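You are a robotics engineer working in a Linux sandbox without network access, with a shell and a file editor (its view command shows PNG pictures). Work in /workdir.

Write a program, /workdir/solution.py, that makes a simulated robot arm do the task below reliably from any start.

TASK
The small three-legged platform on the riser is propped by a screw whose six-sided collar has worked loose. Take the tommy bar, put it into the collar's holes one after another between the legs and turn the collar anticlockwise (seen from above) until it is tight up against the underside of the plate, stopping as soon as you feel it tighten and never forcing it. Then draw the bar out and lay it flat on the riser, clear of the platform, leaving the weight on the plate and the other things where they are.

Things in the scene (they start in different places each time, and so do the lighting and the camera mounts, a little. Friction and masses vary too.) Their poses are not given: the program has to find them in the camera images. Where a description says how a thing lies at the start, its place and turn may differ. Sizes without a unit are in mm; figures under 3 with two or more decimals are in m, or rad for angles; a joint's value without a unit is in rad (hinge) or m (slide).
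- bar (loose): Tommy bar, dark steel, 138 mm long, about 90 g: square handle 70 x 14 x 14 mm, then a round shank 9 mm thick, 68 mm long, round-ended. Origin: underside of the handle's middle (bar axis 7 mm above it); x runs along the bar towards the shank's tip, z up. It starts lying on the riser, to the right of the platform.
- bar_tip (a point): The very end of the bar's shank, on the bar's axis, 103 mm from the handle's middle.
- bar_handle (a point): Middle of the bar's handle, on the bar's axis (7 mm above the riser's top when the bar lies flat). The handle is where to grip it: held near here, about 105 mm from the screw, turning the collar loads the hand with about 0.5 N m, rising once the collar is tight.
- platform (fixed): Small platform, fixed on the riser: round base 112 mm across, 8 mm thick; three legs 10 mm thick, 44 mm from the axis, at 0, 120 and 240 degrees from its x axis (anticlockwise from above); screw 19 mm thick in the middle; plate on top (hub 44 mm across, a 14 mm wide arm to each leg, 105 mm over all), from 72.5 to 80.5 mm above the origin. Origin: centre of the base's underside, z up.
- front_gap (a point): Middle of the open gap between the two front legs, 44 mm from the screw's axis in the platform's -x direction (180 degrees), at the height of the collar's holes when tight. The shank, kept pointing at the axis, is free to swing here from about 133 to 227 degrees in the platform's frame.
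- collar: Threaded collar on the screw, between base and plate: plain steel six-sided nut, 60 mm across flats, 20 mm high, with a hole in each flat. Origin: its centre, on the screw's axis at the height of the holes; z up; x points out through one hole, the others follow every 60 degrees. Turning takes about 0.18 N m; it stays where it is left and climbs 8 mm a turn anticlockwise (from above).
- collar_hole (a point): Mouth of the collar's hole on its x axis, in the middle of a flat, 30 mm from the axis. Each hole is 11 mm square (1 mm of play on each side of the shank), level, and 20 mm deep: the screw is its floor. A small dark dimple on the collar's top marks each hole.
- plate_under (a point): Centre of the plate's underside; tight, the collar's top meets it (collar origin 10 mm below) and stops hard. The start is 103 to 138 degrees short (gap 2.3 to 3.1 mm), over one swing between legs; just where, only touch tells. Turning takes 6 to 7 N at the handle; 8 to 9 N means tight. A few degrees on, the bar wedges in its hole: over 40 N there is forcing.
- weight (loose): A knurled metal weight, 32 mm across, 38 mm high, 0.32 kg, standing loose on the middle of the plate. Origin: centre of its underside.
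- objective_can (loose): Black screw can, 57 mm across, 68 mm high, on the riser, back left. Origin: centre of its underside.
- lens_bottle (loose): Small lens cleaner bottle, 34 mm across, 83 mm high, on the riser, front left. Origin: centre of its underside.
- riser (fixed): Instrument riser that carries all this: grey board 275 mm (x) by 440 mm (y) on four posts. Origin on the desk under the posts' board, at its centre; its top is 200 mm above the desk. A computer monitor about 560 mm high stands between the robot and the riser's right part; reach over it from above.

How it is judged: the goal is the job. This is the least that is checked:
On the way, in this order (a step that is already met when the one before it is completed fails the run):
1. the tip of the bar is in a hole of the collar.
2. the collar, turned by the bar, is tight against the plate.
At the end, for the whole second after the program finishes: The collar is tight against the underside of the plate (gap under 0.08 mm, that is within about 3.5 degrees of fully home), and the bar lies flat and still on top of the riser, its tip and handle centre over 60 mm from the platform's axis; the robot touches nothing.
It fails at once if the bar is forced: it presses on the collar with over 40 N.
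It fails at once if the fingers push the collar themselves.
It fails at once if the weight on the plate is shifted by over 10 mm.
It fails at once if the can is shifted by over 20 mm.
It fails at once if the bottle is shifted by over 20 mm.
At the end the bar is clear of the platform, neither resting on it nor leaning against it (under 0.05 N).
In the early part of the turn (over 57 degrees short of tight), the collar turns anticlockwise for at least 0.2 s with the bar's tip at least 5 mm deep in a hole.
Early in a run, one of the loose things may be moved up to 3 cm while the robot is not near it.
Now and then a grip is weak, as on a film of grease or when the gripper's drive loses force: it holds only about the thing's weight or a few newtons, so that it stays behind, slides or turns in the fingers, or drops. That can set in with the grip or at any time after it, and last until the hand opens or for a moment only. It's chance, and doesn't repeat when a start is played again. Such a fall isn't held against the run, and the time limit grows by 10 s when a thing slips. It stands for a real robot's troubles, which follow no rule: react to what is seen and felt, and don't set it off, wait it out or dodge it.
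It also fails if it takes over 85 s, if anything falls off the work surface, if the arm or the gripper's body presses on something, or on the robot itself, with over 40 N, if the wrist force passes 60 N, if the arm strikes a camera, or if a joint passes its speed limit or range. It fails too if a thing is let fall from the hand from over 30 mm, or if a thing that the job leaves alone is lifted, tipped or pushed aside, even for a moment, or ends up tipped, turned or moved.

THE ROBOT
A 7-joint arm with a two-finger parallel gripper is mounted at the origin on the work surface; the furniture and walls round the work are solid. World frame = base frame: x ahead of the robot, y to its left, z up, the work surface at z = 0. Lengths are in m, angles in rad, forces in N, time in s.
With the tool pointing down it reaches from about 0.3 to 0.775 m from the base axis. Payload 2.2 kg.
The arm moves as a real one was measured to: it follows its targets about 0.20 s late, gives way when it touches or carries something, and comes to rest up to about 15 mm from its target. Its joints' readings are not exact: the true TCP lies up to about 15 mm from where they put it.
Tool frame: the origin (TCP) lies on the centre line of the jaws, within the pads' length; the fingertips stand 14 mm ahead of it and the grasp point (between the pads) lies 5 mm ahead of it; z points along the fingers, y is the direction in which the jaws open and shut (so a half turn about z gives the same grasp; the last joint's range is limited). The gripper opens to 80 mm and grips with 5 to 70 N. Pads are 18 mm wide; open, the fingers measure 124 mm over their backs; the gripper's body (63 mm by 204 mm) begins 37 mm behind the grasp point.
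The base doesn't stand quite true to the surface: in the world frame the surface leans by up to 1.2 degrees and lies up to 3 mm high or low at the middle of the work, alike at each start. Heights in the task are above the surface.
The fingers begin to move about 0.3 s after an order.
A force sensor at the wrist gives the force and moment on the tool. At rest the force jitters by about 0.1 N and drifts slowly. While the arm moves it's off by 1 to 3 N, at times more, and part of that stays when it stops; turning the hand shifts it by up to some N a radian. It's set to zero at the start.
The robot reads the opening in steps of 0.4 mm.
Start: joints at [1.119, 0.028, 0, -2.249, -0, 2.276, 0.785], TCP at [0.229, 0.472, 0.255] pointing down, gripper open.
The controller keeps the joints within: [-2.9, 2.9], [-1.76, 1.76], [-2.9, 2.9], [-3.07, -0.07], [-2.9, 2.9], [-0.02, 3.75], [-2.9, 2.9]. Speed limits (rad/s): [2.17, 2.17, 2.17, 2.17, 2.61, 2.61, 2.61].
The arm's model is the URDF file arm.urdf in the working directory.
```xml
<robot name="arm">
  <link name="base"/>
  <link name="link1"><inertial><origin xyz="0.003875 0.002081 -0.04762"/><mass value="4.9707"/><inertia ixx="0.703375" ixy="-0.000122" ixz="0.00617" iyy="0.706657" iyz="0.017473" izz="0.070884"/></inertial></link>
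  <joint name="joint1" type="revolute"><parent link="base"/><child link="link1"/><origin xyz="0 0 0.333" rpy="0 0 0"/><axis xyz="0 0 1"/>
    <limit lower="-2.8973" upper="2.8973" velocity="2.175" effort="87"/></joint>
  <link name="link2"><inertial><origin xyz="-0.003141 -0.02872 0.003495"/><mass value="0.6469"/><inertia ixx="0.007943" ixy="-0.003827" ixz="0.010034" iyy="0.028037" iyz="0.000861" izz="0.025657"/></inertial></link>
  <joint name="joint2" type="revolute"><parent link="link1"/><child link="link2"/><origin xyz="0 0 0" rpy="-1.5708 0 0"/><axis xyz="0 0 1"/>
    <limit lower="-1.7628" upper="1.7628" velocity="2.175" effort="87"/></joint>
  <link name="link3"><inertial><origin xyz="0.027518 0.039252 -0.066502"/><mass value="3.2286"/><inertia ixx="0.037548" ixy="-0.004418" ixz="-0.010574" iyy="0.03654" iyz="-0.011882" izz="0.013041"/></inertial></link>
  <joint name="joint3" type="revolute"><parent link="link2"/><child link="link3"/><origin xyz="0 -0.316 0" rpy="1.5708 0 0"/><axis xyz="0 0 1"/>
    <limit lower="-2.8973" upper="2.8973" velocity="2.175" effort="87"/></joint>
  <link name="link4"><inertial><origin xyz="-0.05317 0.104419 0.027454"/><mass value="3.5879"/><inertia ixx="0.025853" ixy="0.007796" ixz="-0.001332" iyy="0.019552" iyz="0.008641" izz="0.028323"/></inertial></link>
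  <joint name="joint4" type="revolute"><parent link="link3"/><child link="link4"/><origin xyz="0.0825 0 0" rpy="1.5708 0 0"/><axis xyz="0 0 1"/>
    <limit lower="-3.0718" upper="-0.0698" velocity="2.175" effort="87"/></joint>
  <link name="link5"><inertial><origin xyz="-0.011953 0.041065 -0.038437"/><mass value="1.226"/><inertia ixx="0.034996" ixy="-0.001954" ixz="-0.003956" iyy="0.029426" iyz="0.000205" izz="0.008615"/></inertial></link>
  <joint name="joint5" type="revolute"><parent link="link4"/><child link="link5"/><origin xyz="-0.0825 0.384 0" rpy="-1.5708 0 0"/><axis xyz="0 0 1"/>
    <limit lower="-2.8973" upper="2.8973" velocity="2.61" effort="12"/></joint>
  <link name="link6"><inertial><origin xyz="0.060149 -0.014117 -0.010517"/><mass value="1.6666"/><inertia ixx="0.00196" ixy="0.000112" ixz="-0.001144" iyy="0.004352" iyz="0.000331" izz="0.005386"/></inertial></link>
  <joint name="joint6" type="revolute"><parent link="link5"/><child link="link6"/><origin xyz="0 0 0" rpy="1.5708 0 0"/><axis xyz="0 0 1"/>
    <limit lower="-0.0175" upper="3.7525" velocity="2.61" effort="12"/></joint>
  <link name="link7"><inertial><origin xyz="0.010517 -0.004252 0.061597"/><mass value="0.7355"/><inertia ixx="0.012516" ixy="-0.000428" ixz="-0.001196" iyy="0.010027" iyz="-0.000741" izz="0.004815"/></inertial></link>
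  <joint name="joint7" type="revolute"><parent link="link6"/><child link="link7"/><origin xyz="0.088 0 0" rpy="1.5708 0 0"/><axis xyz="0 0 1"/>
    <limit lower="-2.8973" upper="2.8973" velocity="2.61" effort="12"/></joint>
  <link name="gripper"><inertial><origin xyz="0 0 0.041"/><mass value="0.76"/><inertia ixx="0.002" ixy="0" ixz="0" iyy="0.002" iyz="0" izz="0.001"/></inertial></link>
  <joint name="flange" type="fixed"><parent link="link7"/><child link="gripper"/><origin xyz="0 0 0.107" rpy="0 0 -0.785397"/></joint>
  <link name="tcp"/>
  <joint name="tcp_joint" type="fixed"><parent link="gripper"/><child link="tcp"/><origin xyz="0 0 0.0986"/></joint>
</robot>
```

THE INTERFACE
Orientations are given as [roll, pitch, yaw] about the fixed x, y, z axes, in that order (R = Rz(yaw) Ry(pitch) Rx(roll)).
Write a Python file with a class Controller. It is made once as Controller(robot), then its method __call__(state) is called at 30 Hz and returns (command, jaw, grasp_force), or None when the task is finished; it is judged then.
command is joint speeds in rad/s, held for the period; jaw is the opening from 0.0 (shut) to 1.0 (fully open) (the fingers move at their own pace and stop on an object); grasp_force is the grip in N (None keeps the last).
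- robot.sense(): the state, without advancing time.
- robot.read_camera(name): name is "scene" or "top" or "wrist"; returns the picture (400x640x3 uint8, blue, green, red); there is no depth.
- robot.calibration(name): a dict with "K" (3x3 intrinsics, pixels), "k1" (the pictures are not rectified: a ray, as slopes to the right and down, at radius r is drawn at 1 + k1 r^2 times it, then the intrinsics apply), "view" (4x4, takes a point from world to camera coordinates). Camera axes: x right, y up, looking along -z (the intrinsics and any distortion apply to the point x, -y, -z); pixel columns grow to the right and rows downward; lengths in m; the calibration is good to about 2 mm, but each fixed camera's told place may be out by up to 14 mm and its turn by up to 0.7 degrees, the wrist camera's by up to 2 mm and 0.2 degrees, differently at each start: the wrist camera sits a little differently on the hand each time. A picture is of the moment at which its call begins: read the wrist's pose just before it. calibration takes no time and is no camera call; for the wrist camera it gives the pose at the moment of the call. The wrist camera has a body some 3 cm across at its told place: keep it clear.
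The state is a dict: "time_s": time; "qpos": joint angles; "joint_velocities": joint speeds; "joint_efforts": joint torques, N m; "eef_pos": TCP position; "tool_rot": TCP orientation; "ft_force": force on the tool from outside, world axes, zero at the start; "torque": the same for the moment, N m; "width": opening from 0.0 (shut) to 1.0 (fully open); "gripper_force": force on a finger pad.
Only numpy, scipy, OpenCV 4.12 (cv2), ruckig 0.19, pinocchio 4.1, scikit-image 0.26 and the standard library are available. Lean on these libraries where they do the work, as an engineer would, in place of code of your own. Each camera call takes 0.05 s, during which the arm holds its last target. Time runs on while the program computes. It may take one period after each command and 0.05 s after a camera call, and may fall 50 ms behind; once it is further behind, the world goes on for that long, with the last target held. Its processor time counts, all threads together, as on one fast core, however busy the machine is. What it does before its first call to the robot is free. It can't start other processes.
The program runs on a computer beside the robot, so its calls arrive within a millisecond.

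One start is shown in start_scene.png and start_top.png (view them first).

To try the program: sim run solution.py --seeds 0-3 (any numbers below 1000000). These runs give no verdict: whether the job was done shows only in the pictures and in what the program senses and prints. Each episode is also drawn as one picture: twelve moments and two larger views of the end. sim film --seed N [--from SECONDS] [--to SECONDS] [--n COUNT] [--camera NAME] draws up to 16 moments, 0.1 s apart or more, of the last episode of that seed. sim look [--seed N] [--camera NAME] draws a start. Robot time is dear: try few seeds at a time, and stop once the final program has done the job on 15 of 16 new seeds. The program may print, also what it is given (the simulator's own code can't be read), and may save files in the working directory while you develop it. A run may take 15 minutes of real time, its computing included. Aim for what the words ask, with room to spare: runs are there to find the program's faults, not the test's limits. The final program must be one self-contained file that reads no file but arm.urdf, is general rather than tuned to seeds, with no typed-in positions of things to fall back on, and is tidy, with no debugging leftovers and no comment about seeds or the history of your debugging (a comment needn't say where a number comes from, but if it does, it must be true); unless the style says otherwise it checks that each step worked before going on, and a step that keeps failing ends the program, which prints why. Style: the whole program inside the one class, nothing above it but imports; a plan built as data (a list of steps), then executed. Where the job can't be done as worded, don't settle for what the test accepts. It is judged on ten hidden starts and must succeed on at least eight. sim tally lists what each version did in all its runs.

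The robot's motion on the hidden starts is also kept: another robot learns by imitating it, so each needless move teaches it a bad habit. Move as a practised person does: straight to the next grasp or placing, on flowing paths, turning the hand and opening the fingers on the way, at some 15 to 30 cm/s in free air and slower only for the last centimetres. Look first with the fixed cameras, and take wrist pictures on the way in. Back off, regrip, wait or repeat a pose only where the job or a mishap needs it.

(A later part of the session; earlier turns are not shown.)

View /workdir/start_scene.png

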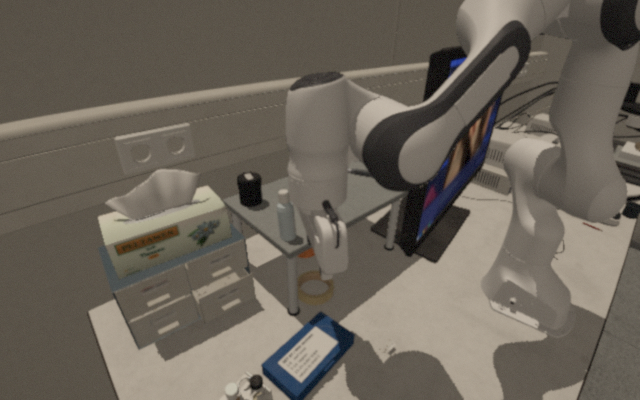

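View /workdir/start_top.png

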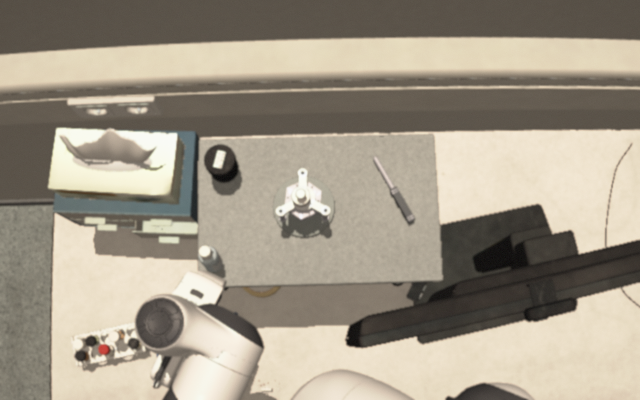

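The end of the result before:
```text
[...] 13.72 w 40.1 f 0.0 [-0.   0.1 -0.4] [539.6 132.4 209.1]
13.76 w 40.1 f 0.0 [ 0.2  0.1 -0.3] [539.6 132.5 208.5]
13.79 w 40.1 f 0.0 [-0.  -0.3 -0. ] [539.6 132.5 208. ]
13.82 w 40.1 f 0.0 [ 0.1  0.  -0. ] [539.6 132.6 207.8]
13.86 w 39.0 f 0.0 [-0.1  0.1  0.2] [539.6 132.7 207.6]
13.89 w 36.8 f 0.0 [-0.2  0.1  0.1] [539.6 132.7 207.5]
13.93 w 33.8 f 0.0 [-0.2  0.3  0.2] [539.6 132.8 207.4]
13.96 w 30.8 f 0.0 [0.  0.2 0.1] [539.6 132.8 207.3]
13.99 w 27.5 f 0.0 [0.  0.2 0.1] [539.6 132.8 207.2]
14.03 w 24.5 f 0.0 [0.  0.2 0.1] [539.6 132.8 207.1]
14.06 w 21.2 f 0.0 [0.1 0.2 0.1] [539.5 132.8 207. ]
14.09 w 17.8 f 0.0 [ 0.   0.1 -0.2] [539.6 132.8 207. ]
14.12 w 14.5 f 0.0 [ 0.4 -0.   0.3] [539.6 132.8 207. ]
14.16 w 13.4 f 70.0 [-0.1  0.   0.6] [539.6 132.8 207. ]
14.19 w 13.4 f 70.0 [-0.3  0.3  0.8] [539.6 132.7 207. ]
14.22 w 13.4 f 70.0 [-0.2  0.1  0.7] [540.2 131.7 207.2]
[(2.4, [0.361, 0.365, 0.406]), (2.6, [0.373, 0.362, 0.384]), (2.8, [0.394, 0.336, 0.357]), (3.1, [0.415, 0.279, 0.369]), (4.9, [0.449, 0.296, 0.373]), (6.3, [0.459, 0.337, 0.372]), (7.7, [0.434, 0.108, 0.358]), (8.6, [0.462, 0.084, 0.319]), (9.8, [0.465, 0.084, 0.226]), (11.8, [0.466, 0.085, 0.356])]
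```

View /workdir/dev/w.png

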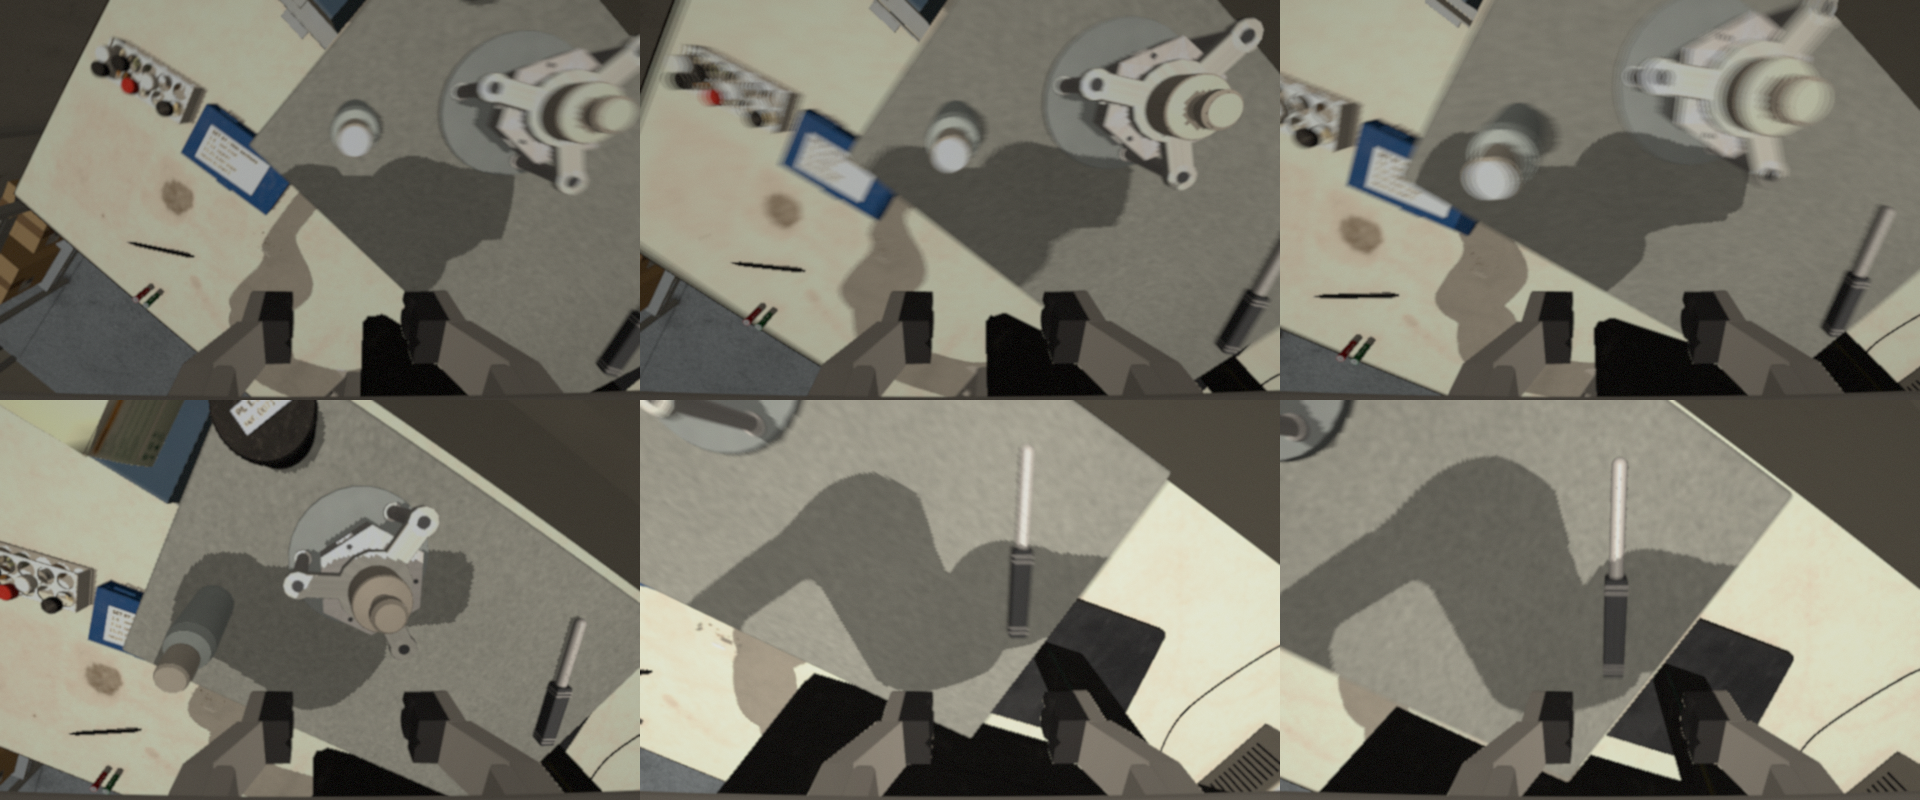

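```bash
cd /workdir && cat > dev/a65.py <<'EOF'
import pickle,glob,cv2,numpy as np,pinocchio as pin
from solution import Controller as C
np.set_printoptions(precision=1,suppress=True,linewidth=220)
for n in [5,6,7,9,12,13,14,15,17,18,20,21,22,23,24,25,27,28,29]:
    log,pics,(wm,ta)=pickle.load(open('dev/runs/%03d.pkl'%n,'rb'));c=C(None);c.top_axis=ta;c.wrist_mount=pin.SE3(wm)
    W=[p for p in pics if p['name']=='wrist' and p['st']['time_s']<6.5 and p['step'] in('_set_out','_hover')]
    c.cal=c.prior=W[0]['cal'];o=[]
    if len(c.cal)!=20: continue
    for p in W:
        c.state=p['st'];v=c.View(cv2.cvtColor(p['im'],6).astype(np.float32),p['c']['K'],p['c']['k1'],c._wrist_from_work(c.cal))
        v=c._calibrate(v) or v
        if len(c.sightings)==1: o+=list(c._find_dimples(v))
        elif c.sightings: c.dimples+=list(c._find_dimples(v))
    H=np.array([c._hand(l['st']['qpos'],log[-1]['cal']).translation-log[-1]['axis'] for l in log if l['st']['time_s']<3.6])
    near=np.linalg.norm(H[:,:2],axis=1)<.075
    print(n,np.degrees(c._wrap(np.array(o)-c._holes(),np.pi/3)),len(c.dimples),'tips over weight %.0f'%(1e3*(H[near,2].min(initial=1)-.014-.1185)),'max z %.0f'%(1e3*H[:,2].max()))
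p=W[-1];im=cv2.resize(p['im'],None,fx=4,fy=4,interpolation=cv2.INTER_CUBIC);b=c.axis+[-.0911,.0804,0]
a=np.linspace(0,6.3,40)
for z,r in((0,.017),(.058,.017),(.083,.0095)):
    P=c._project(v,b+np.c_[r*np.cos(a),r*np.sin(a),0*a+z])*4+1.5;cv2.polylines(im,[P.astype(np.int32)],0,(0,0,255),1)
cv2.imwrite('dev/w.png',im[650:1250,500:1050])
EOF
python -m dev.a65
```

View /workdir/dev/w.png

```text
7 [ 0.2  0.5 -0.4 -0. ] 20 tips over weight 18 max z 202
9 [0.3 0.1] 3 tips over weight 15 max z 208
12 [ 0.8  0.5 -0.4 -0.3] 19 tips over weight 21 max z 192
13 [ 1.2  0.1 -0.6] 11 tips over weight 22 max z 188
14 [-0.5  0.4] 11 tips over weight 18 max z 197
15 [ 0.3 -0.3 -0.2 -0.3] 11 tips over weight 20 max z 191
17 [ 0.9 -0.4  0.4] 4 tips over weight 18 max z 197
18 [-1.1  1.7  3.6] 8 tips over weight 22 max z 190
20 [ 0.2 -0.4 -0.1 -0.3] 12 tips over weight 22 max z 190
21 [0.1 0.1 0.2 0.2] 12 tips over weight 19 max z 197
22 [ 0.2  0.9 -0.3 -0.6] 20 tips over weight 19 max z 199
23 [-0.3 -0.1] 4 tips over weight 18 max z 197
24 [  0.3   0.5   0.    0.  -12.5] 19 tips over weight 18 max z 197
25 [ 0.2 -0.1] 9 tips over weight 17 max z 206
27 [-0.2  0. ] 10 tips over weight 18 max z 204
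28 [0.1 0.2 0.9 0.2] 15 tips over weight 19 max z 203
29 [-0.2  0.6] 6 tips over weight 867 max z 200
```

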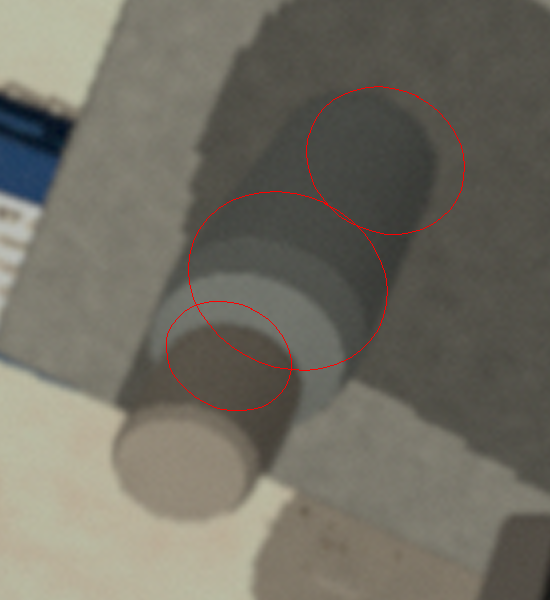

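```bash
cd /workdir && cat > dev/a66.py <<'EOF'
import pickle,glob,cv2,numpy as np,pinocchio as pin
from solution import Controller as C
np.set_printoptions(precision=1,suppress=True,linewidth=220)
log,pics,(wm,ta)=pickle.load(open('dev/runs/029.pkl','rb'));c=C(None);c.top_axis=ta;c.wrist_mount=pin.SE3(wm);c.cal=log[-1]['cal']
W=[p for p in pics if p['name']=='wrist'];rows=[]
for i in (0,1,4,5):
    p=W[i];c.state=p['st'];v=c.View(cv2.cvtColor(p['im'],6).astype(np.float32),p['c']['K'],p['c']['k1'],c._wrist_from_work(c.cal));R=[]
    for z in (0,.06,.083,.09,.1,.11):
        im=c._plan_view(v,c.axis+[-.0911,.0804,z],.04,.0004)[0];im=np.uint8(np.exp(im)-8);im=cv2.cvtColor(im,8)
        cv2.circle(im,(100,100),42 if z<.07 else 25,(0,0,255));R.append(im)
    rows.append(np.hstack(R))
cv2.imwrite('dev/w.png',np.vstack(rows))
EOF
python -m dev.a66
```

View /workdir/dev/w.png

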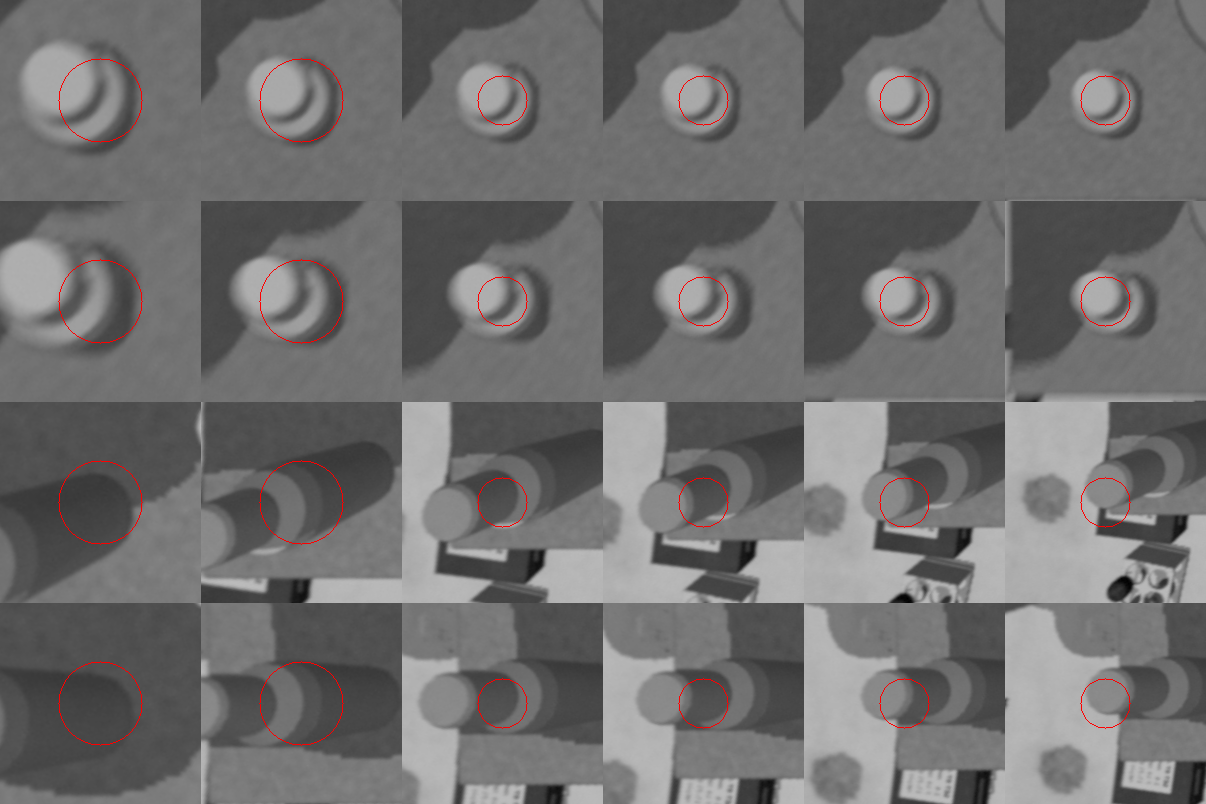

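```bash
cd /workdir && cat > dev/a67.py <<'EOF'
import pickle,glob,cv2,numpy as np,pinocchio as pin
src=open('solution.py').read().replace("self.RISER_TOP + 0.083","self.RISER_TOP + 0.1");g={};exec(src,g);C=g['Controller']
np.set_printoptions(precision=1,suppress=True,linewidth=220)
for n in [7,9,12,13,14,15,17,18,20,21,22,23,24,25,27,28,29]:
    log,pics,(wm,ta)=pickle.load(open('dev/runs/%03d.pkl'%n,'rb'));c=C(None);c.top_axis=ta;c.wrist_mount=pin.SE3(wm);c.cal=log[-1]['cal']
    p=[p for p in pics if p['name']=='top'][-1];cal=p['c'];top=c.View(cv2.cvtColor(p['im'],6).astype(np.float32),cal['K'],cal['k1'],pin.SE3(np.diag([1.,-1,-1,1])@cal['view']))
    c._see_loose_things(top);o=[]
    for name,z,F in(('bottle',.3,lambda v,q:c._find_bottle(v,q,.03,[])),('can',.266,lambda v,q:c._find_can(v,q,.03))):
        if name not in c.loose: continue
        A=np.zeros((3,3));b=np.zeros(3);rays=[]
        for p in pics:
            if p['name']!='wrist' or p['st']['eef_pos'][2]<.3: continue
            c.state=p['st'];v=c.View(cv2.cvtColor(p['im'],6).astype(np.float32),p['c']['K'],p['c']['k1'],c._wrist_from_work(c.cal))
            q=c.axis[:2]+c.loose[name];u=c._project(v,np.r_[q,z])
            if not(30<u[0]<610 and 30<u[1]<370): continue
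            f=F(v,q)
            if f is None: continue
            cam=v.from_work.inverse().translation;d=np.r_[f,z]-cam;d/=np.linalg.norm(d);M=np.eye(3)-np.outer(d,d);A+=M;b+=M@cam;rays.append(d)
        if len(rays)>1 and np.linalg.eigvalsh(A)[0]>.02: o+=[name,len(rays),(np.linalg.solve(A,b)-c.axis-np.r_[c.loose[name],0])*1e3]
    c.goal=log[-1]['course'];gap=9
    if 'bottle' in c.loose:
        cap=np.array([[*(c.axis+[*c.loose['bottle'],.093]),.0105]])
        gap=min(c._hand_room(c._hand(l['st']['qpos'],c.cal),.014,cap) for l in log)
    print(n,*o,'| least gap to tall cap %.0f'%(gap*1e3))
EOF
python -m dev.a67
```

```text
7 | least gap to tall cap 9000
9 | least gap to tall cap 6
12 bottle 3 [ -0.9  -1.4 103.3] | least gap to tall cap 2
13 | least gap to tall cap 6
14 | least gap to tall cap 9000
15 | least gap to tall cap 15
17 | least gap to tall cap -3
18 | least gap to tall cap 36
20 bottle 2 [ -0.7  -2.  102.1] | least gap to tall cap 12
21 bottle 2 [ -0.5  -1.  103.5] | least gap to tall cap 1
22 bottle 3 [ -3.5  -5.6 109. ] | least gap to tall cap -4
23 | least gap to tall cap 16
24 bottle 3 [ -2.4  -1.7 102.2] | least gap to tall cap -1
25 | least gap to tall cap -3
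27 bottle 2 [  0.   -1.1 103.6] | least gap to tall cap -3
28 bottle 2 [ -1.8  -1.6 103.5] | least gap to tall cap 19
29 bottle 4 [ -3.   -1.7 102.6] | least gap to tall cap 2
```

```bash
cd /workdir && cat > dev/e58.py <<'EOF'
from dev.ed import Ed
e=Ed()
e.rep('''    MONITOR_HALF = 0.019
''','''    BOTTLE_TOP = 0.103  # with its cap
    MONITOR_HALF = 0.019
''')
e.rep("self.RISER_TOP + 0.083]","self.RISER_TOP + self.BOTTLE_TOP]")
e.rep('''        shapes = {"can": ((0.025, 0.03), (0.052, 0.031)), "bottle": ((0.02, 0.018), (0.047, 0.018), (0.073, 0.013))}
''','''        shapes = {"can": ((0.025, 0.03), (0.052, 0.031)),
                  "bottle": ((0.02, 0.017), (0.045, 0.017), (0.063, 0.017), (self.BOTTLE_TOP - 0.01, 0.011))}
''')
e.rep("balls[:, 3] - 0.01\n","balls[:, 3] - 0.009\n")
e.rep('''        if len(self.sightings) > 1:
            dimples''','''        if self.sightings:
            dimples''')
e.save()
EOF
python -m dev.e58; python -m dev.a58 | head -12; sed -i "s/if r\[0\]<.008 or .* or min(r\[2:\])/if r[0]<.008 or min(r[2:])/" dev/a63.py; cat >> dev/a63.py <<'EOF'
from collections import Counter
print(Counter(r[1].split('first,last')[1][:12] for r in R))
EOF
python -m dev.a63
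python - <<'EOF'
import pickle,numpy as np,pinocchio as pin
from solution import Controller as C
for n,b in((29,[-.0941,.0787]),(22,[-.089,.137])):
    log,pics,(wm,ta)=pickle.load(open('dev/runs/%03d.pkl'%n,'rb'));c=C(None);c.top_axis=ta;c.cal=log[-1]['cal'];c.duct=.1;c.loose={'bottle':np.array(b)}
    B=c._balls()[1];G=np.array([[c._hand_room(c._hand(l['st']['qpos'],c.cal),.014,B[[k]]) for k in range(4)] for l in log]);print(n,G.min(0)*1e3)
    l=log[G[:,3].argmin()];print(c._hand(l['st']['qpos'],c.cal).actInv(B[3,:3])*1e3)
EOF
```

```text
pics/look_4.png can 1.11 0.01 bottle 0.69 0.65
pics/look_20.png can 0.86 0.18 bottle 0.83 0.74
dev/looks/221.png can 0.82 0.03 bottle 0.84 0.76
dev/looks/270.png can 1.06 0.01 bottle 0.84 0.76
dev/looks/274.png can 0.42 0.06 bottle 0.93 0.75
dev/looks/279.png can 0.88 0.13 bottle 0.75 0.66
dev/looks/313.png can 0.77 0.07 bottle 0.78 0.74
dev/looks/315.png can 0.85 0.01 bottle 0.80 0.76
dev/looks/353.png can 1.11 0.05 bottle 0.84 0.77
dev/looks/355.png can 0.52 0.01 bottle 0.83 0.76
[[ 42.   1.  69.  65.   3.]
 [ 63.   1.  86.  69.   3.]
dev/looks/208.png there is no room for the hand at the bar's place None {'can': array([ 86., 178.]), 'bottle': array([-69., 175.])}
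dev/looks/209.png the can, the bottle or the monitor leaves no room to swing the bar from hole to hole -0.009070019854898501 {'can': array([108.,  81.]), 'bottle': array([-84.,  88.])}
dev/looks/229.png the can, the bottle or the monitor leaves no room to swing the bar from hole to hole -0.019114428827283446 {'can': array([ -32., -103.]), 'bottle': array([-147.,   29.])}
dev/looks/234.png the can, the bottle or the monitor leaves no room to swing the bar from hole to hole -0.011469646474612807 {'can': array([79., 86.]), 'bottle': array([-118.,   72.])}
dev/looks/268.png the can, the bottle or the monitor leaves no room to swing the bar from hole to hole -0.016198348517755774 {'can': array([-102.,   58.]), 'bottle': array([-137.,  126.])}
dev/looks/275.png the can, the bottle or the monitor leaves no room to swing the bar from hole to hole -0.027342894471543047 {'can': array([-119.,  -31.]), 'bottle': array([-126.,   52.])}
dev/looks/319.png the can, the bottle or the monitor leaves no room to swing the bar from hole to hole -0.018418865594851355 {'can': array([-93., -76.]), 'bottle': array([-147.,   84.])}
dev/looks/335.png the can, the bottle or the monitor leaves no room to swing the bar from hole to hole -0.010608739551120717 {'can': array([75., 87.]), 'bottle': array([-114.,   75.])}
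dev/looks/338.png the can, the bottle or the monitor leaves no room to swing the bar from hole to hole -0.024759580640522423 {'can': array([-122.,   46.]), 'bottle': array([-104.,  -55.])}
dev/looks/342.png the can, the bottle or the monitor leaves no room to swing the bar from hole to hole -0.012288064378026516 {'can': array([ 44., 100.]), 'bottle': array([-149.,   88.])}
329 [488. 201.] yaw 11 bar [ -33. -123.] 20 grip 88 open 46 mon 15 hand 8 | lean,first,last [  0.  44. -25. -31.  30.] room -5.3 (mon -5.6) can [ 18. 172.] bottle [-151.  209.] laymon 15
232 [486. 325.] yaw -3 bar [ -69. -248.] 30 grip 88 open 40 mon 22 hand 86 | lean,first,last [-18.  18. -20. -25.  36.] room -5.2 (mon 26.4) can [48. 95.] bottle [-92.  78.] laymon 22
345 [492. 319.] yaw -4 bar [ -79. -214.] 30 grip 88 open 40 mon 36 hand 84 | lean,first,last [-18.  18. -20. -26.  36.] room -4.3 (mon 25.9) can [-64. 101.] bottle [-135.   88.] laymon 36
344 [451. 286.] yaw -0 bar [  15. -146.] 20 grip 88 open 56 mon 39 hand 12 | lean,first,last [  0.  15. -10. -34.  35.] room -1.4 (mon -0.7) can [ 76. 131.] bottle [-97. 118.] laymon 39
290 [478. 253.] yaw -7 bar [ -32. -124.] 20 grip 96 open 46 mon 41 hand 9 | lean,first,last [  0.  26. -10. -49.  30.] room -1.4 (mon -0.0) can [ 28. 135.] bottle [-77. 153.] laymon 41
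303 [433. 301.] yaw -3 bar [  15. -222.] 30 grip 88 open 40 mon 18 hand 55 | lean,first,last [  0.  15.   3. -29.  37.] room -1.4 (mon 3.5) can [68. 85.] bottle [-81. 103.] laymon 18
224 [443. 282.] yaw -11 bar [  -2. -195.] 25 grip 88 open 40 mon 22 hand 47 | lean,first,last [  0.  15. -10. -53.  29.] room -1.4 (mon 7.0) can [92. 69.] bottle [-37. 136.] laymon 22
236 [458. 282.] yaw 10 bar [   7. -165.] 25 grip 88 open 40 mon 33 hand 11 | lean,first,last [  0.  26. -10. -32.  43.] room -1.4 (mon -1.4) can [ 61. 125.] bottle [-78. 122.] laymon 33
238 [465. 271.] yaw 5 bar [ -33. -138.] 30 grip 88 open 43 mon 46 hand 17 | lean,first,last [  0.  26. -10. -37.  38.] room -1.4 (mon 0.9) can [ 72. 152.] bottle [-81. 133.] laymon 46
266 [441. 284.] yaw -1 bar [ -11. -154.] 25 grip 88 open 56 mon 40 hand 8 | lean,first,last [  0.  15. -10. -43.  34.] room -1.4 (mon -0.5) can [ 90. 132.] bottle [-60. 129.] laymon 40
287 [474. 271.] yaw 6 bar [  -5. -145.] 40 grip 88 open 43 mon 38 hand 15 | lean,first,last [  0.  26. -10. -36.  38.] room -1.4 (mon 1.6) can [ 68. 129.] bottle [-92. 129.] laymon 38
291 [435. 262.] yaw -9 bar [   9. -137.] 15 grip 88 open 70 mon 31 hand 13 | lean,first,last [  0.  15. -25. -51.  25.] room -1.4 (mon 0.8) can [ 92. 157.] bottle [-66. 152.] laymon 31
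312 [456. 280.] yaw -8 bar [   3. -163.] 25 grip 88 open 40 mon 34 hand 16 | lean,first,last [  0.  26.   3. -34.  31.] room -1.4 (mon 6.5) can [ 47. 124.] bottle [-76. 108.] laymon 34
321 [468. 272.] yaw 8 bar [  -7. -164.] 15 grip 88 open 40 mon 28 hand 10 | lean,first,last [  0.  26. -10. -34.  38.] room -1.4 (mon 2.5) can [ 50. 139.] bottle [-91. 127.] laymon 28
_12 [473. 247.] yaw -6 bar [ -20. -114.] 20 grip 114 open 46 mon 41 hand 12 | lean,first,last [  0.  26. -25. -48.  25.] room -1.4 (mon 0.7) can [ 56. 146.] bottle [-104.  161.] laymon 41
_25 [442. 292.] yaw -1 bar [ -26. -225.] 35 grip 88 open 40 mon 17 hand 72 | lean,first,last [  0.  15. -10. -43.  36.] room -1.4 (mon 2.0) can [ 87. 118.] bottle [-65. 121.] laymon 17
_28 [479. 276.] yaw -7 bar [ -41. -125.] 25 grip 88 open 59 mon 49 hand 8 | lean,first,last [  0.  15. -10. -32.  33.] room -1.4 (mon 2.0) can [ 51. 148.] bottle [-113.  122.] laymon 49
_29 [431. 314.] yaw -3 bar [   9. -240.] 35 grip 88 open 40 mon 17 hand 63 | lean,first,last [  0.  15.   3. -28.  37.] room -1.4 (mon 13.0) can [66. 94.] bottle [-84. 102.] laymon 17
270 [470. 246.] yaw -4 bar [ -60. -126.] 5 grip 88 open 46 mon 40 hand 11 | lean,first,last [  0.  26. -25. -46.  30.] room -1.4 (mon 0.3) can [ 50. 155.] bottle [-91. 159.] laymon 40
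316 [471. 284.] yaw 4 bar [  -0. -168.] 35 grip 88 open 40 mon 33 hand 9 | lean,first,last [  0.  26. -10. -38.  43.] room -1.4 (mon -0.5) can [ 28. 122.] bottle [-113.  128.] laymon 33
_40 [449. 286.] yaw -9 bar [ -23. -205.] 5 grip 88 open 40 mon 19 hand 60 | lean,first,last [  0.  15. -10. -45.  31.] room -1.4 (mon 7.1) can [ 54. 126.] bottle [-99. 142.] laymon 19
210 [449. 256.] yaw 6 bar [ 36. -99.] 50 grip 114 open 62 mon 41 hand 4 | lean,first,last [  0.  26. -10. -36.  27.] room -1.4 (mon 0.7) can [ 46. 171.] bottle [-118.  156.] laymon 41
296 [472. 287.] yaw -6 bar [ -53. -156.] 15 grip 88 open 56 mon 41 hand 11 | lean,first,last [  0.  15.   3. -40.  33.] room -1.4 (mon 1.9) can [ 37. 103.] bottle [-120.  134.] laymon 41
314 [487. 277.] yaw 3 bar [ -40. -214.] 35 grip 88 open 40 mon 10 hand 56 | lean,first,last [  0.   0.   0. -39.  43.] room -1.4 (mon 5.3) can [ 46. 137.] bottle [-111.  140.] laymon 10
318 [464. 252.] yaw -7 bar [ -21. -149.] 30 grip 88 open 43 mon 30 hand 11 | lean,first,last [  0.  26. -10. -47.  32.] room -1.4 (mon -1.2) can [ 43. 149.] bottle [-102.  152.] laymon 30
351 [482. 264.] yaw 3 bar [  -4. -191.] 20 grip 88 open 40 mon 13 hand 19 | lean,first,last [  0.  26. -10. -39.  37.] room -1.4 (mon -0.5) can [ 33. 143.] bottle [-124.  137.] laymon 13
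206 [487. 227.] yaw -1 bar [-16. -96.] 25 grip 114 open 76 mon 29 hand 8 | lean,first,last [  0.  26. -25. -43.  20.] room -1.3 (mon -1.0) can [ 22. 176.] bottle [-105.  176.] laymon 26
_21 [474. 243.] yaw -8 bar [ -30. -155.] 10 grip 88 open 40 mon 20 hand 7 | lean,first,last [  0.  26. -10. -44.  27.] room -1.3 (mon -0.1) can [ 67. 170.] bottle [-115.  145.] laymon 20
222 [458. 334.] yaw 12 bar [ -13. -209.] 30 grip 88 open 40 mon 41 hand 48 | lean,first,last [-18.  18. -20. -10.  51.] room -1.3 (mon 11.2) can [64. 87.] bottle [-122.   59.] laymon 41
220 [499. 202.] yaw 14 bar [ -74. -136.] 25 grip 88 open 40 mon 14 hand 26 | lean,first,last [  0.   0.   0. -28.  53.] room -0.9 (mon -0.9) can [ 30. 224.] bottle [-148.  221.] laymon 14
294 [488. 319.] yaw -1 bar [ -24. -178.] 20 grip 88 open 40 mon 43 hand 21 | lean,first,last [-18.  18. -20. -23.  39.] room -0.7 (mon 23.4) can [ 35. 110.] bottle [-146.   87.] laymon 43
263 [481. 291.] yaw 4 bar [  -7. -166.] 30 grip 88 open 40 mon 36 hand 7 | lean,first,last [-18.  18. -20. -28.  43.] room 0.3 (mon 0.0) can [ 64. 113.] bottle [-91.  93.] laymon 36
_11 [440. 273.] yaw -9 bar [ -37. -169.] 35 grip 88 open 40 mon 38 hand 30 | lean,first,last [  0.  15. -25. -51.  28.] room 0.5 (mon 2.2) can [ 58. 136.] bottle [-94. 168.] laymon 38
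339 [480. 288.] yaw 10 bar [ -46. -205.] 50 grip 88 open 40 mon 24 hand 57 | lean,first,last [  0.   0.   0. -11.  50.] room 1.4 (mon 3.7) can [ 45. 121.] bottle [-132.  131.] laymon 24
240 [474. 289.] yaw 2 bar [ -23. -212.] 40 grip 88 open 40 mon 17 hand 47 | lean,first,last [-18.  44. -20. -40.  42.] room 1.6 (mon 5.3) can [ 50. 131.] bottle [-96. 133.] laymon 17
273 [449. 267.] yaw 10 bar [  41. -136.] 50 grip 114 open 40 mon 32 hand 8 | lean,first,last [  0.  44. -10. -19.  42.] room 1.8 (mon 2.5) can [ 67. 120.] bottle [-88. 143.] laymon 32
283 [451. 237.] yaw -9 bar [ -33. -142.] 25 grip 88 open 43 mon 30 hand 9 | lean,first,last [  0.  26. -25. -51.  24.] room 1.9 (mon 5.4) can [ 56. 176.] bottle [-96. 171.] laymon 30
239 [424. 314.] yaw -0 bar [  27. -183.] 20 grip 88 open 40 mon 41 hand 43 | lean,first,last [-18.  33. -20. -36.  39.] room 1.9 (mon 11.4) can [69. 86.] bottle [-68.  97.] laymon 41
343 [468. 275.] yaw -8 bar [ -45. -173.] 25 grip 88 open 40 mon 32 hand 24 | lean,first,last [  0.  15. -10. -46.  28.] room 2.1 (mon 4.5) can [ 33. 142.] bottle [-113.  153.] laymon 32
302 [459. 294.] yaw 3 bar [ -11. -160.] 10 grip 88 open 40 mon 41 hand 10 | lean,first,last [-18.  44. -20. -39.  43.] room 2.2 (mon 5.3) can [ 64. 125.] bottle [-75. 127.] laymon 41
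_20 [462. 314.] yaw 5 bar [ -13. -213.] 20 grip 88 open 40 mon 27 hand 48 | lean,first,last [-18.  18. -20. -21.  44.] room 2.2 (mon 2.2) can [ 61. 102.] bottle [-112.   90.] laymon 27
300 [457. 293.] yaw -3 bar [ -31. -165.] 55 grip 88 open 40 mon 48 hand 32 | lean,first,last [-18.  44. -20. -41.  36.] room 2.2 (mon 2.4) can [ 66. 117.] bottle [-107.  135.] laymon 48
305 [481. 253.] yaw 3 bar [ -31. -175.] 5 grip 88 open 40 mon 13 hand 24 | lean,first,last [  0.  26. -10. -39.  30.] room 2.3 (mon 4.9) can [  4. 167.] bottle [-126.  148.] laymon 13
352 [447. 328.] yaw 8 bar [  -2. -245.] 45 grip 88 open 40 mon 22 hand 49 | lean,first,last [-18.  18. -20. -26.  35.] room 2.3 (mon 2.8) can [ 75. 100.] bottle [-80.  77.] laymon 22
307 [463. 313.] yaw 12 bar [ -40. -164.] 35 grip 88 open 40 mon 55 hand 37 | lean,first,last [-18.  18. -20. -27.  52.] room 2.3 (mon 3.2) can [ 53. 102.] bottle [-109.  101.] laymon 55
_33 [466. 261.] yaw -2 bar [  13. -152.] 35 grip 88 open 56 mon 26 hand 13 | lean,first,last [  0.  26. -10. -44.  33.] room 2.3 (mon 5.1) can [ 34. 134.] bottle [-106.  160.] laymon 26
271 [458. 307.] yaw -2 bar [  -1. -181.] 10 grip 88 open 40 mon 36 hand 35 | lean,first,last [-18.  33. -20. -27.  38.] room 2.4 (mon 11.1) can [ 64. 121.] bottle [-135.  103.] laymon 36
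_35 [450. 222.] yaw 13 bar [ -30. -127.] 15 grip 96 open 46 mon 28 hand 12 | lean,first,last [  0.  44. -25. -29.  32.] room 2.4 (mon 2.3) can [ 80. 150.] bottle [-117.  187.] laymon 28
233 [437. 327.] yaw 2 bar [  17. -208.] 30 grip 88 open 40 mon 36 hand 49 | lean,first,last [-18.  18. -20. -31.  32.] room 2.7 (mon 2.4) can [ 85. 104.] bottle [-77.  93.] laymon 36
255 [470. 291.] yaw 4 bar [ -61. -197.] 30 grip 88 open 40 mon 31 hand 61 | lean,first,last [  0.  26.   3. -38.  44.] room 3.1 (mon 3.1) can [ 55. 122.] bottle [-142.  137.] laymon 31
243 [451. 297.] yaw 12 bar [ -46. -153.] 45 grip 88 open 40 mon 43 hand 23 | lean,first,last [-18.  33. -20. -30.  37.] room 3.1 (mon 2.9) can [ 83. 103.] bottle [-98. 126.] laymon 43
328 [495. 252.] yaw 6 bar [ -45. -161.] 35 grip 88 open 40 mon 24 hand 37 | lean,first,last [  0.   0.   0. -16.  45.] room 3.3 (mon 3.7) can [ 32. 177.] bottle [-114.  144.] laymon 24
280 [459. 285.] yaw 8 bar [  -1. -205.] 15 grip 88 open 40 mon 14 hand 36 | lean,first,last [  0.  44. -10. -14.  47.] room 3.3 (mon 14.7) can [ 70. 130.] bottle [-89. 136.] laymon 14
211 [446. 270.] yaw 6 bar [   3. -156.] 30 grip 88 open 56 mon 31 hand 8 | lean,first,last [  0.  44. -10. -16.  46.] room 3.4 (mon 8.3) can [ 72. 113.] bottle [-94. 140.] laymon 31
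286 [501. 267.] yaw -3 bar [ -93. -172.] 10 grip 88 open 40 mon 29 hand 40 | lean,first,last [-18.  44. -20. -45.  37.] room 3.6 (mon 1.5) can [  8. 109.] bottle [-103.  154.] laymon 29
200 [483. 288.] yaw -6 bar [ -79. -159.] 40 grip 88 open 40 mon 42 hand 29 | lean,first,last [  0.   0.   0. -40.  34.] room 4.0 (mon 6.6) can [ 34. 103.] bottle [-138.  142.] laymon 42
227 [443. 297.] yaw 1 bar [ -25. -199.] 10 grip 88 open 40 mon 29 hand 47 | lean,first,last [-18.  44. -20. -41.  40.] room 4.0 (mon 1.0) can [ 78. 119.] bottle [-76. 139.] laymon 29
340 [456. 274.] yaw 6 bar [  -7. -214.] 10 grip 88 open 70 mon 13 hand 46 | lean,first,last [  0.  44. -10. -16.  45.] room 4.5 (mon 11.8) can [ 69. 104.] bottle [-77. 139.] laymon 13
326 [459. 309.] yaw 14 bar [  -8. -173.] 35 grip 88 open 40 mon 45 hand 17 | lean,first,last [-18.  33. -20. -28.  41.] room 4.6 (mon 7.2) can [ 60. 109.] bottle [-65.  91.] laymon 45
242 [471. 320.] yaw -4 bar [ -17. -219.] 25 grip 88 open 40 mon 27 hand 45 | lean,first,last [-18.  18. -20. -26.  35.] room 4.8 (mon 12.3) can [56. 91.] bottle [-90.  90.] laymon 27
k_9 [455. 315.] yaw 8 bar [ -25. -235.] 45 grip 88 open 40 mon 23 hand 64 | lean,first,last [-18.  33. -20. -31.  44.] room 5.0 (mon 5.8) can [ 77. 103.] bottle [-93. 109.] laymon 23
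341 [455. 269.] yaw 13 bar [  -3. -179.] 30 grip 88 open 40 mon 22 hand 17 | lean,first,last [  0.  44. -10. -17.  44.] room 5.2 (mon 9.7) can [ 41. 160.] bottle [-102.  148.] laymon 22
_15 [448. 273.] yaw -7 bar [  -3. -163.] 35 grip 88 open 40 mon 34 hand 9 | lean,first,last [  0.  26. -10. -29.  32.] room 5.4 (mon 16.2) can [ 40. 140.] bottle [-89. 172.] laymon 34
289 [489. 310.] yaw -4 bar [ -40. -214.] 35 grip 88 open 40 mon 27 hand 54 | lean,first,last [-18.  18. -20. -25.  36.] room 5.6 (mon 17.4) can [ 42. 115.] bottle [-139.  103.] laymon 27
k_5 [502. 272.] yaw -1 bar [ -50. -154.] 40 grip 88 open 40 mon 37 hand 35 | lean,first,last [-18.  33. -20. -31.  38.] room 5.7 (mon 4.5) can [ 25. 155.] bottle [-130.  124.] laymon 37
284 [458. 273.] yaw 12 bar [ -14. -212.] 25 grip 88 open 56 mon 12 hand 42 | lean,first,last [  0.  44. -10. -14.  47.] room 5.7 (mon 5.4) can [ 73. 132.] bottle [-56. 131.] laymon 12
306 [451. 297.] yaw 9 bar [ -36. -151.] 30 grip 88 open 40 mon 55 hand 17 | lean,first,last [-18.  44. -20. -33.  45.] room 5.9 (mon 4.2) can [ 54. 109.] bottle [-88. 119.] laymon 55
_19 [451. 350.] yaw -6 bar [  19. -206.] 30 grip 88 open 40 mon 45 hand 33 | lean,first,last [-18.  18. -20. -28.  33.] room 6.0 (mon 22.0) can [75. 75.] bottle [-111.  104.] laymon 45
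_24 [474. 316.] yaw 3 bar [ -11. -194.] 20 grip 88 open 40 mon 35 hand 33 | lean,first,last [-18.  18. -20. -21.  42.] room 6.0 (mon 12.3) can [ 66. 100.] bottle [-99.  88.] laymon 35
347 [467. 239.] yaw -3 bar [  -2. -158.] 40 grip 88 open 40 mon 17 hand 7 | lean,first,last [  0.  44. -25. -25.  36.] room 6.5 (mon 8.6) can [ 64. 191.] bottle [-85. 167.] laymon 17
235 [508. 255.] yaw -8 bar [ -52. -197.] 5 grip 88 open 70 mon 10 hand 34 | lean,first,last [  0.   0.   0. -46.  32.] room 6.7 (mon 17.3) can [ 34. 158.] bottle [-127.  158.] laymon 11
245 [471. 233.] yaw -5 bar [ -29. -149.] 30 grip 88 open 43 mon 21 hand 18 | lean,first,last [  0.  26. -25. -47.  23.] room 6.7 (mon 6.8) can [ 28. 190.] bottle [-121.  164.] laymon 21
250 [442. 306.] yaw -2 bar [   3. -203.] 30 grip 88 open 40 mon 30 hand 48 | lean,first,last [-18.  33. -20. -38.  37.] room 6.9 (mon 6.8) can [67. 89.] bottle [-109.  131.] laymon 30
205 [447. 304.] yaw -4 bar [ -22. -195.] 50 grip 88 open 40 mon 38 hand 65 | lean,first,last [-18.  33. -20. -36.  35.] room 6.9 (mon 6.4) can [ 85. 128.] bottle [-73. 112.] laymon 38
244 [469. 236.] yaw 5 bar [ -25. -163.] 30 grip 88 open 40 mon 15 hand 13 | lean,first,last [  0.  44. -25. -26.  35.] room 6.9 (mon 9.8) can [ 59. 167.] bottle [-99. 174.] laymon 15
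333 [491. 285.] yaw 9 bar [ -17. -196.] 35 grip 88 open 40 mon 20 hand 29 | lean,first,last [  0.   0.   0. -33.  49.] room 6.9 (mon 12.6) can [ 34. 127.] bottle [-156.  132.] laymon 20
281 [458. 334.] yaw 1 bar [ -26. -198.] 35 grip 88 open 40 mon 48 hand 47 | lean,first,last [-18.  18. -20. -24.  41.] room 7.0 (mon 11.2) can [78. 80.] bottle [-81.  84.] laymon 48
_18 [495. 279.] yaw -6 bar [ -72. -182.] 40 grip 88 open 40 mon 32 hand 54 | lean,first,last [  0.   0.   0. -44.  33.] room 7.1 (mon 13.2) can [ 24. 110.] bottle [-138.  151.] laymon 32
_27 [484. 298.] yaw -3 bar [ -69. -210.] 25 grip 88 open 40 mon 27 hand 68 | lean,first,last [-18.  18. -20. -32.  37.] room 7.2 (mon 6.6) can [ 11. 118.] bottle [-83. 106.] laymon 27
257 [461. 308.] yaw 13 bar [  -2. -217.] 25 grip 88 open 40 mon 21 hand 40 | lean,first,last [-18.  33. -20. -29.  40.] room 7.6 (mon 8.2) can [ 74. 115.] bottle [-78. 111.] laymon 21
336 [477. 293.] yaw -9 bar [ -73. -180.] 30 grip 88 open 40 mon 42 hand 57 | lean,first,last [-18.  44. -20. -35.  31.] room 7.7 (mon 7.7) can [ 55. 111.] bottle [-140.  136.] laymon 42
223 [493. 285.] yaw -1 bar [ -48. -140.] 35 grip 88 open 40 mon 50 hand 25 | lean,first,last [  0.   0.   0. -31.  39.] room 7.8 (mon 14.5) can [ -6. 135.] bottle [-166.  120.] laymon 50
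241 [460. 327.] yaw 1 bar [ -17. -193.] 45 grip 88 open 40 mon 47 hand 52 | lean,first,last [-18.  18. -20. -21.  40.] room 7.8 (mon 7.8) can [76. 95.] bottle [-127.   94.] laymon 47
274 [478. 233.] yaw 9 bar [ -45. -148.] 40 grip 88 open 40 mon 25 hand 29 | lean,first,last [  0.  44. -25. -28.  33.] room 7.9 (mon 13.4) can [ 32. 156.] bottle [-88. 176.] laymon 25
Counter({' [-18.  18. ': 46, ' [  0.  26. ': 41, ' [  0.  44. ': 27, ' [-18.  33. ': 21, ' [  0.   0. ': 17, ' [  0.  15. ': 15, ' [  0.  35. ': 14, ' [-18.  44. ': 9})
29 [29.39760421  8.33041641  0.95287959  1.12550746]
[  33.19563734 -104.99779999  -20.37391121]
22 [39.76055343 26.07757723 17.77316132 -4.677603  ]
[ -27.17130278 -102.9480947   -25.74909445]
```

```bash
cd /workdir && cat solution.py > dev/probe_cap.py && cat >> dev/probe_cap.py <<'EOF'

Base=Controller
class Controller(Base):
    def _plan(s,start,left=()): return deque([s._survey,s._probe])
    def _probe(s):
        s.opening=0.014;s.grip_force=10.
        for k in range(3): s._move(1.2,.6*k,elbow=(k+1)/3)
        s._move(1.0,aim=s._raised(s.goal['aim'],.157),arm=s.cal[:9])
        yield from s._until(s._move(2.6,.5,aim=s._raised(s.axis+[-.05,.01,0],.157),heading=0.))
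        for _ in range(3): yield from s._watch_platform()
        b=s.axis+[*s.loose['bottle'],0];print('bottle',b,s.loose)
        yield from s._until(s._move(1.,aim=s._raised(b+[0,-.055,0],.13),arm=s.cal[:9]))
        yield from s._until(s._move(1.,aim=s._raised(b+[0,-.055,0],.068))+.4)
        s.zero=s.load.copy();s.touching=True;k=0
        while s.goal['aim'][2]-s.axis[2]>.036:
            s.goal['aim']=s.goal['aim']-[0,0,.008/30];yield from s._tick();k+=1
            H=s._hand(s.state['qpos'],s.cal);f=(s.load-s.zero)[:3]
            if k%5==0 or f[2]>1.5: print('underside %.1f'%(1e3*(H.translation[2]-s.axis[2]+.032)),f.round(1))
            if f[2]>3: break
        yield from s._until(s._move(.8,aim=s._raised(s.goal['aim'],.12)))
EOF
sim run dev/probe_cap.py --seeds 52; sim tally | tail -2
```

```text
seed 52: ran (11.95 s, 0.08 s of it while the program computed)
  peaks (forces smoothed over 0.04 s; joint_speed as a share of its limit): {'wrist_N': 3.78, 'joint_speed': 0.68}
  printed:
    bottle [0.36153104 0.44065336 0.19902105] {'can': array([0.061     , 0.12533333]), 'bottle': array([-0.1164,  0.1596])}
    underside 109.9 [-0.1  0.1  0.1]
    underside 108.8 [ 0.1 -0.   0. ]
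    underside 107.3 [ 0.3 -0.1  0.1]
    underside 106.0 [ 0.1 -0.   0.1]
    underside 104.7 [0.1 0.2 0.1]
    underside 103.3 [ 0.   0.2 -0.1]
    underside 102.0 [ 0.1  0.2 -0.1]
    underside 100.6 [ 0.2 -0.   0.1]
    underside 99.3 [ 0.1  0.1 -0. ]
    underside 98.0 [-0.   0.1  0.1]
    underside 96.6 [-0.   0.2  0. ]
    underside 95.3 [ 0.1  0.2 -0. ]
    underside 94.0 [ 0.2  0.3 -0.1]
    underside 92.6 [ 0.2  0.1 -0.1]
    underside 91.3 [ 0.1  0.1 -0.1]
    underside 89.9 [ 0.2  0.1 -0.1]
    underside 88.6 [0.2 0.1 0.1]
    underside 87.3 [ 0.   0.1 -0. ]
    underside 85.9 [ 0.1  0.1 -0.1]
    underside 84.6 [0.1 0.2 0.1]
    underside 83.3 [0.1 0.2 0.6]
    underside 83.2 [0.2 0.1 1.2]
    underside 83.1 [0.2 0.2 1.6]
    underside 83.1 [0.1 0.2 1.7]
    underside 83.1 [0.  0.2 1.9]
    underside 83.0 [-0.   0.1  2.1]
    underside 83.0 [-0.1  0.1  2.3]
    underside 83.0 [-0.2  0.1  2.6]
    underside 82.9 [-0.2  0.1  2.8]
    underside 82.9 [-0.2  0.   3.2]
seed 52 drawn, picture: /workdir/pics/film_34_52.png
1 run
version 19, dev/probe_cap.py: 1 runs, on seeds 52; peak wrist force 4 N, highest fall 0 mm, largest shift of a thing to be left alone 0 mm
The program as it stands hasn't run.
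```

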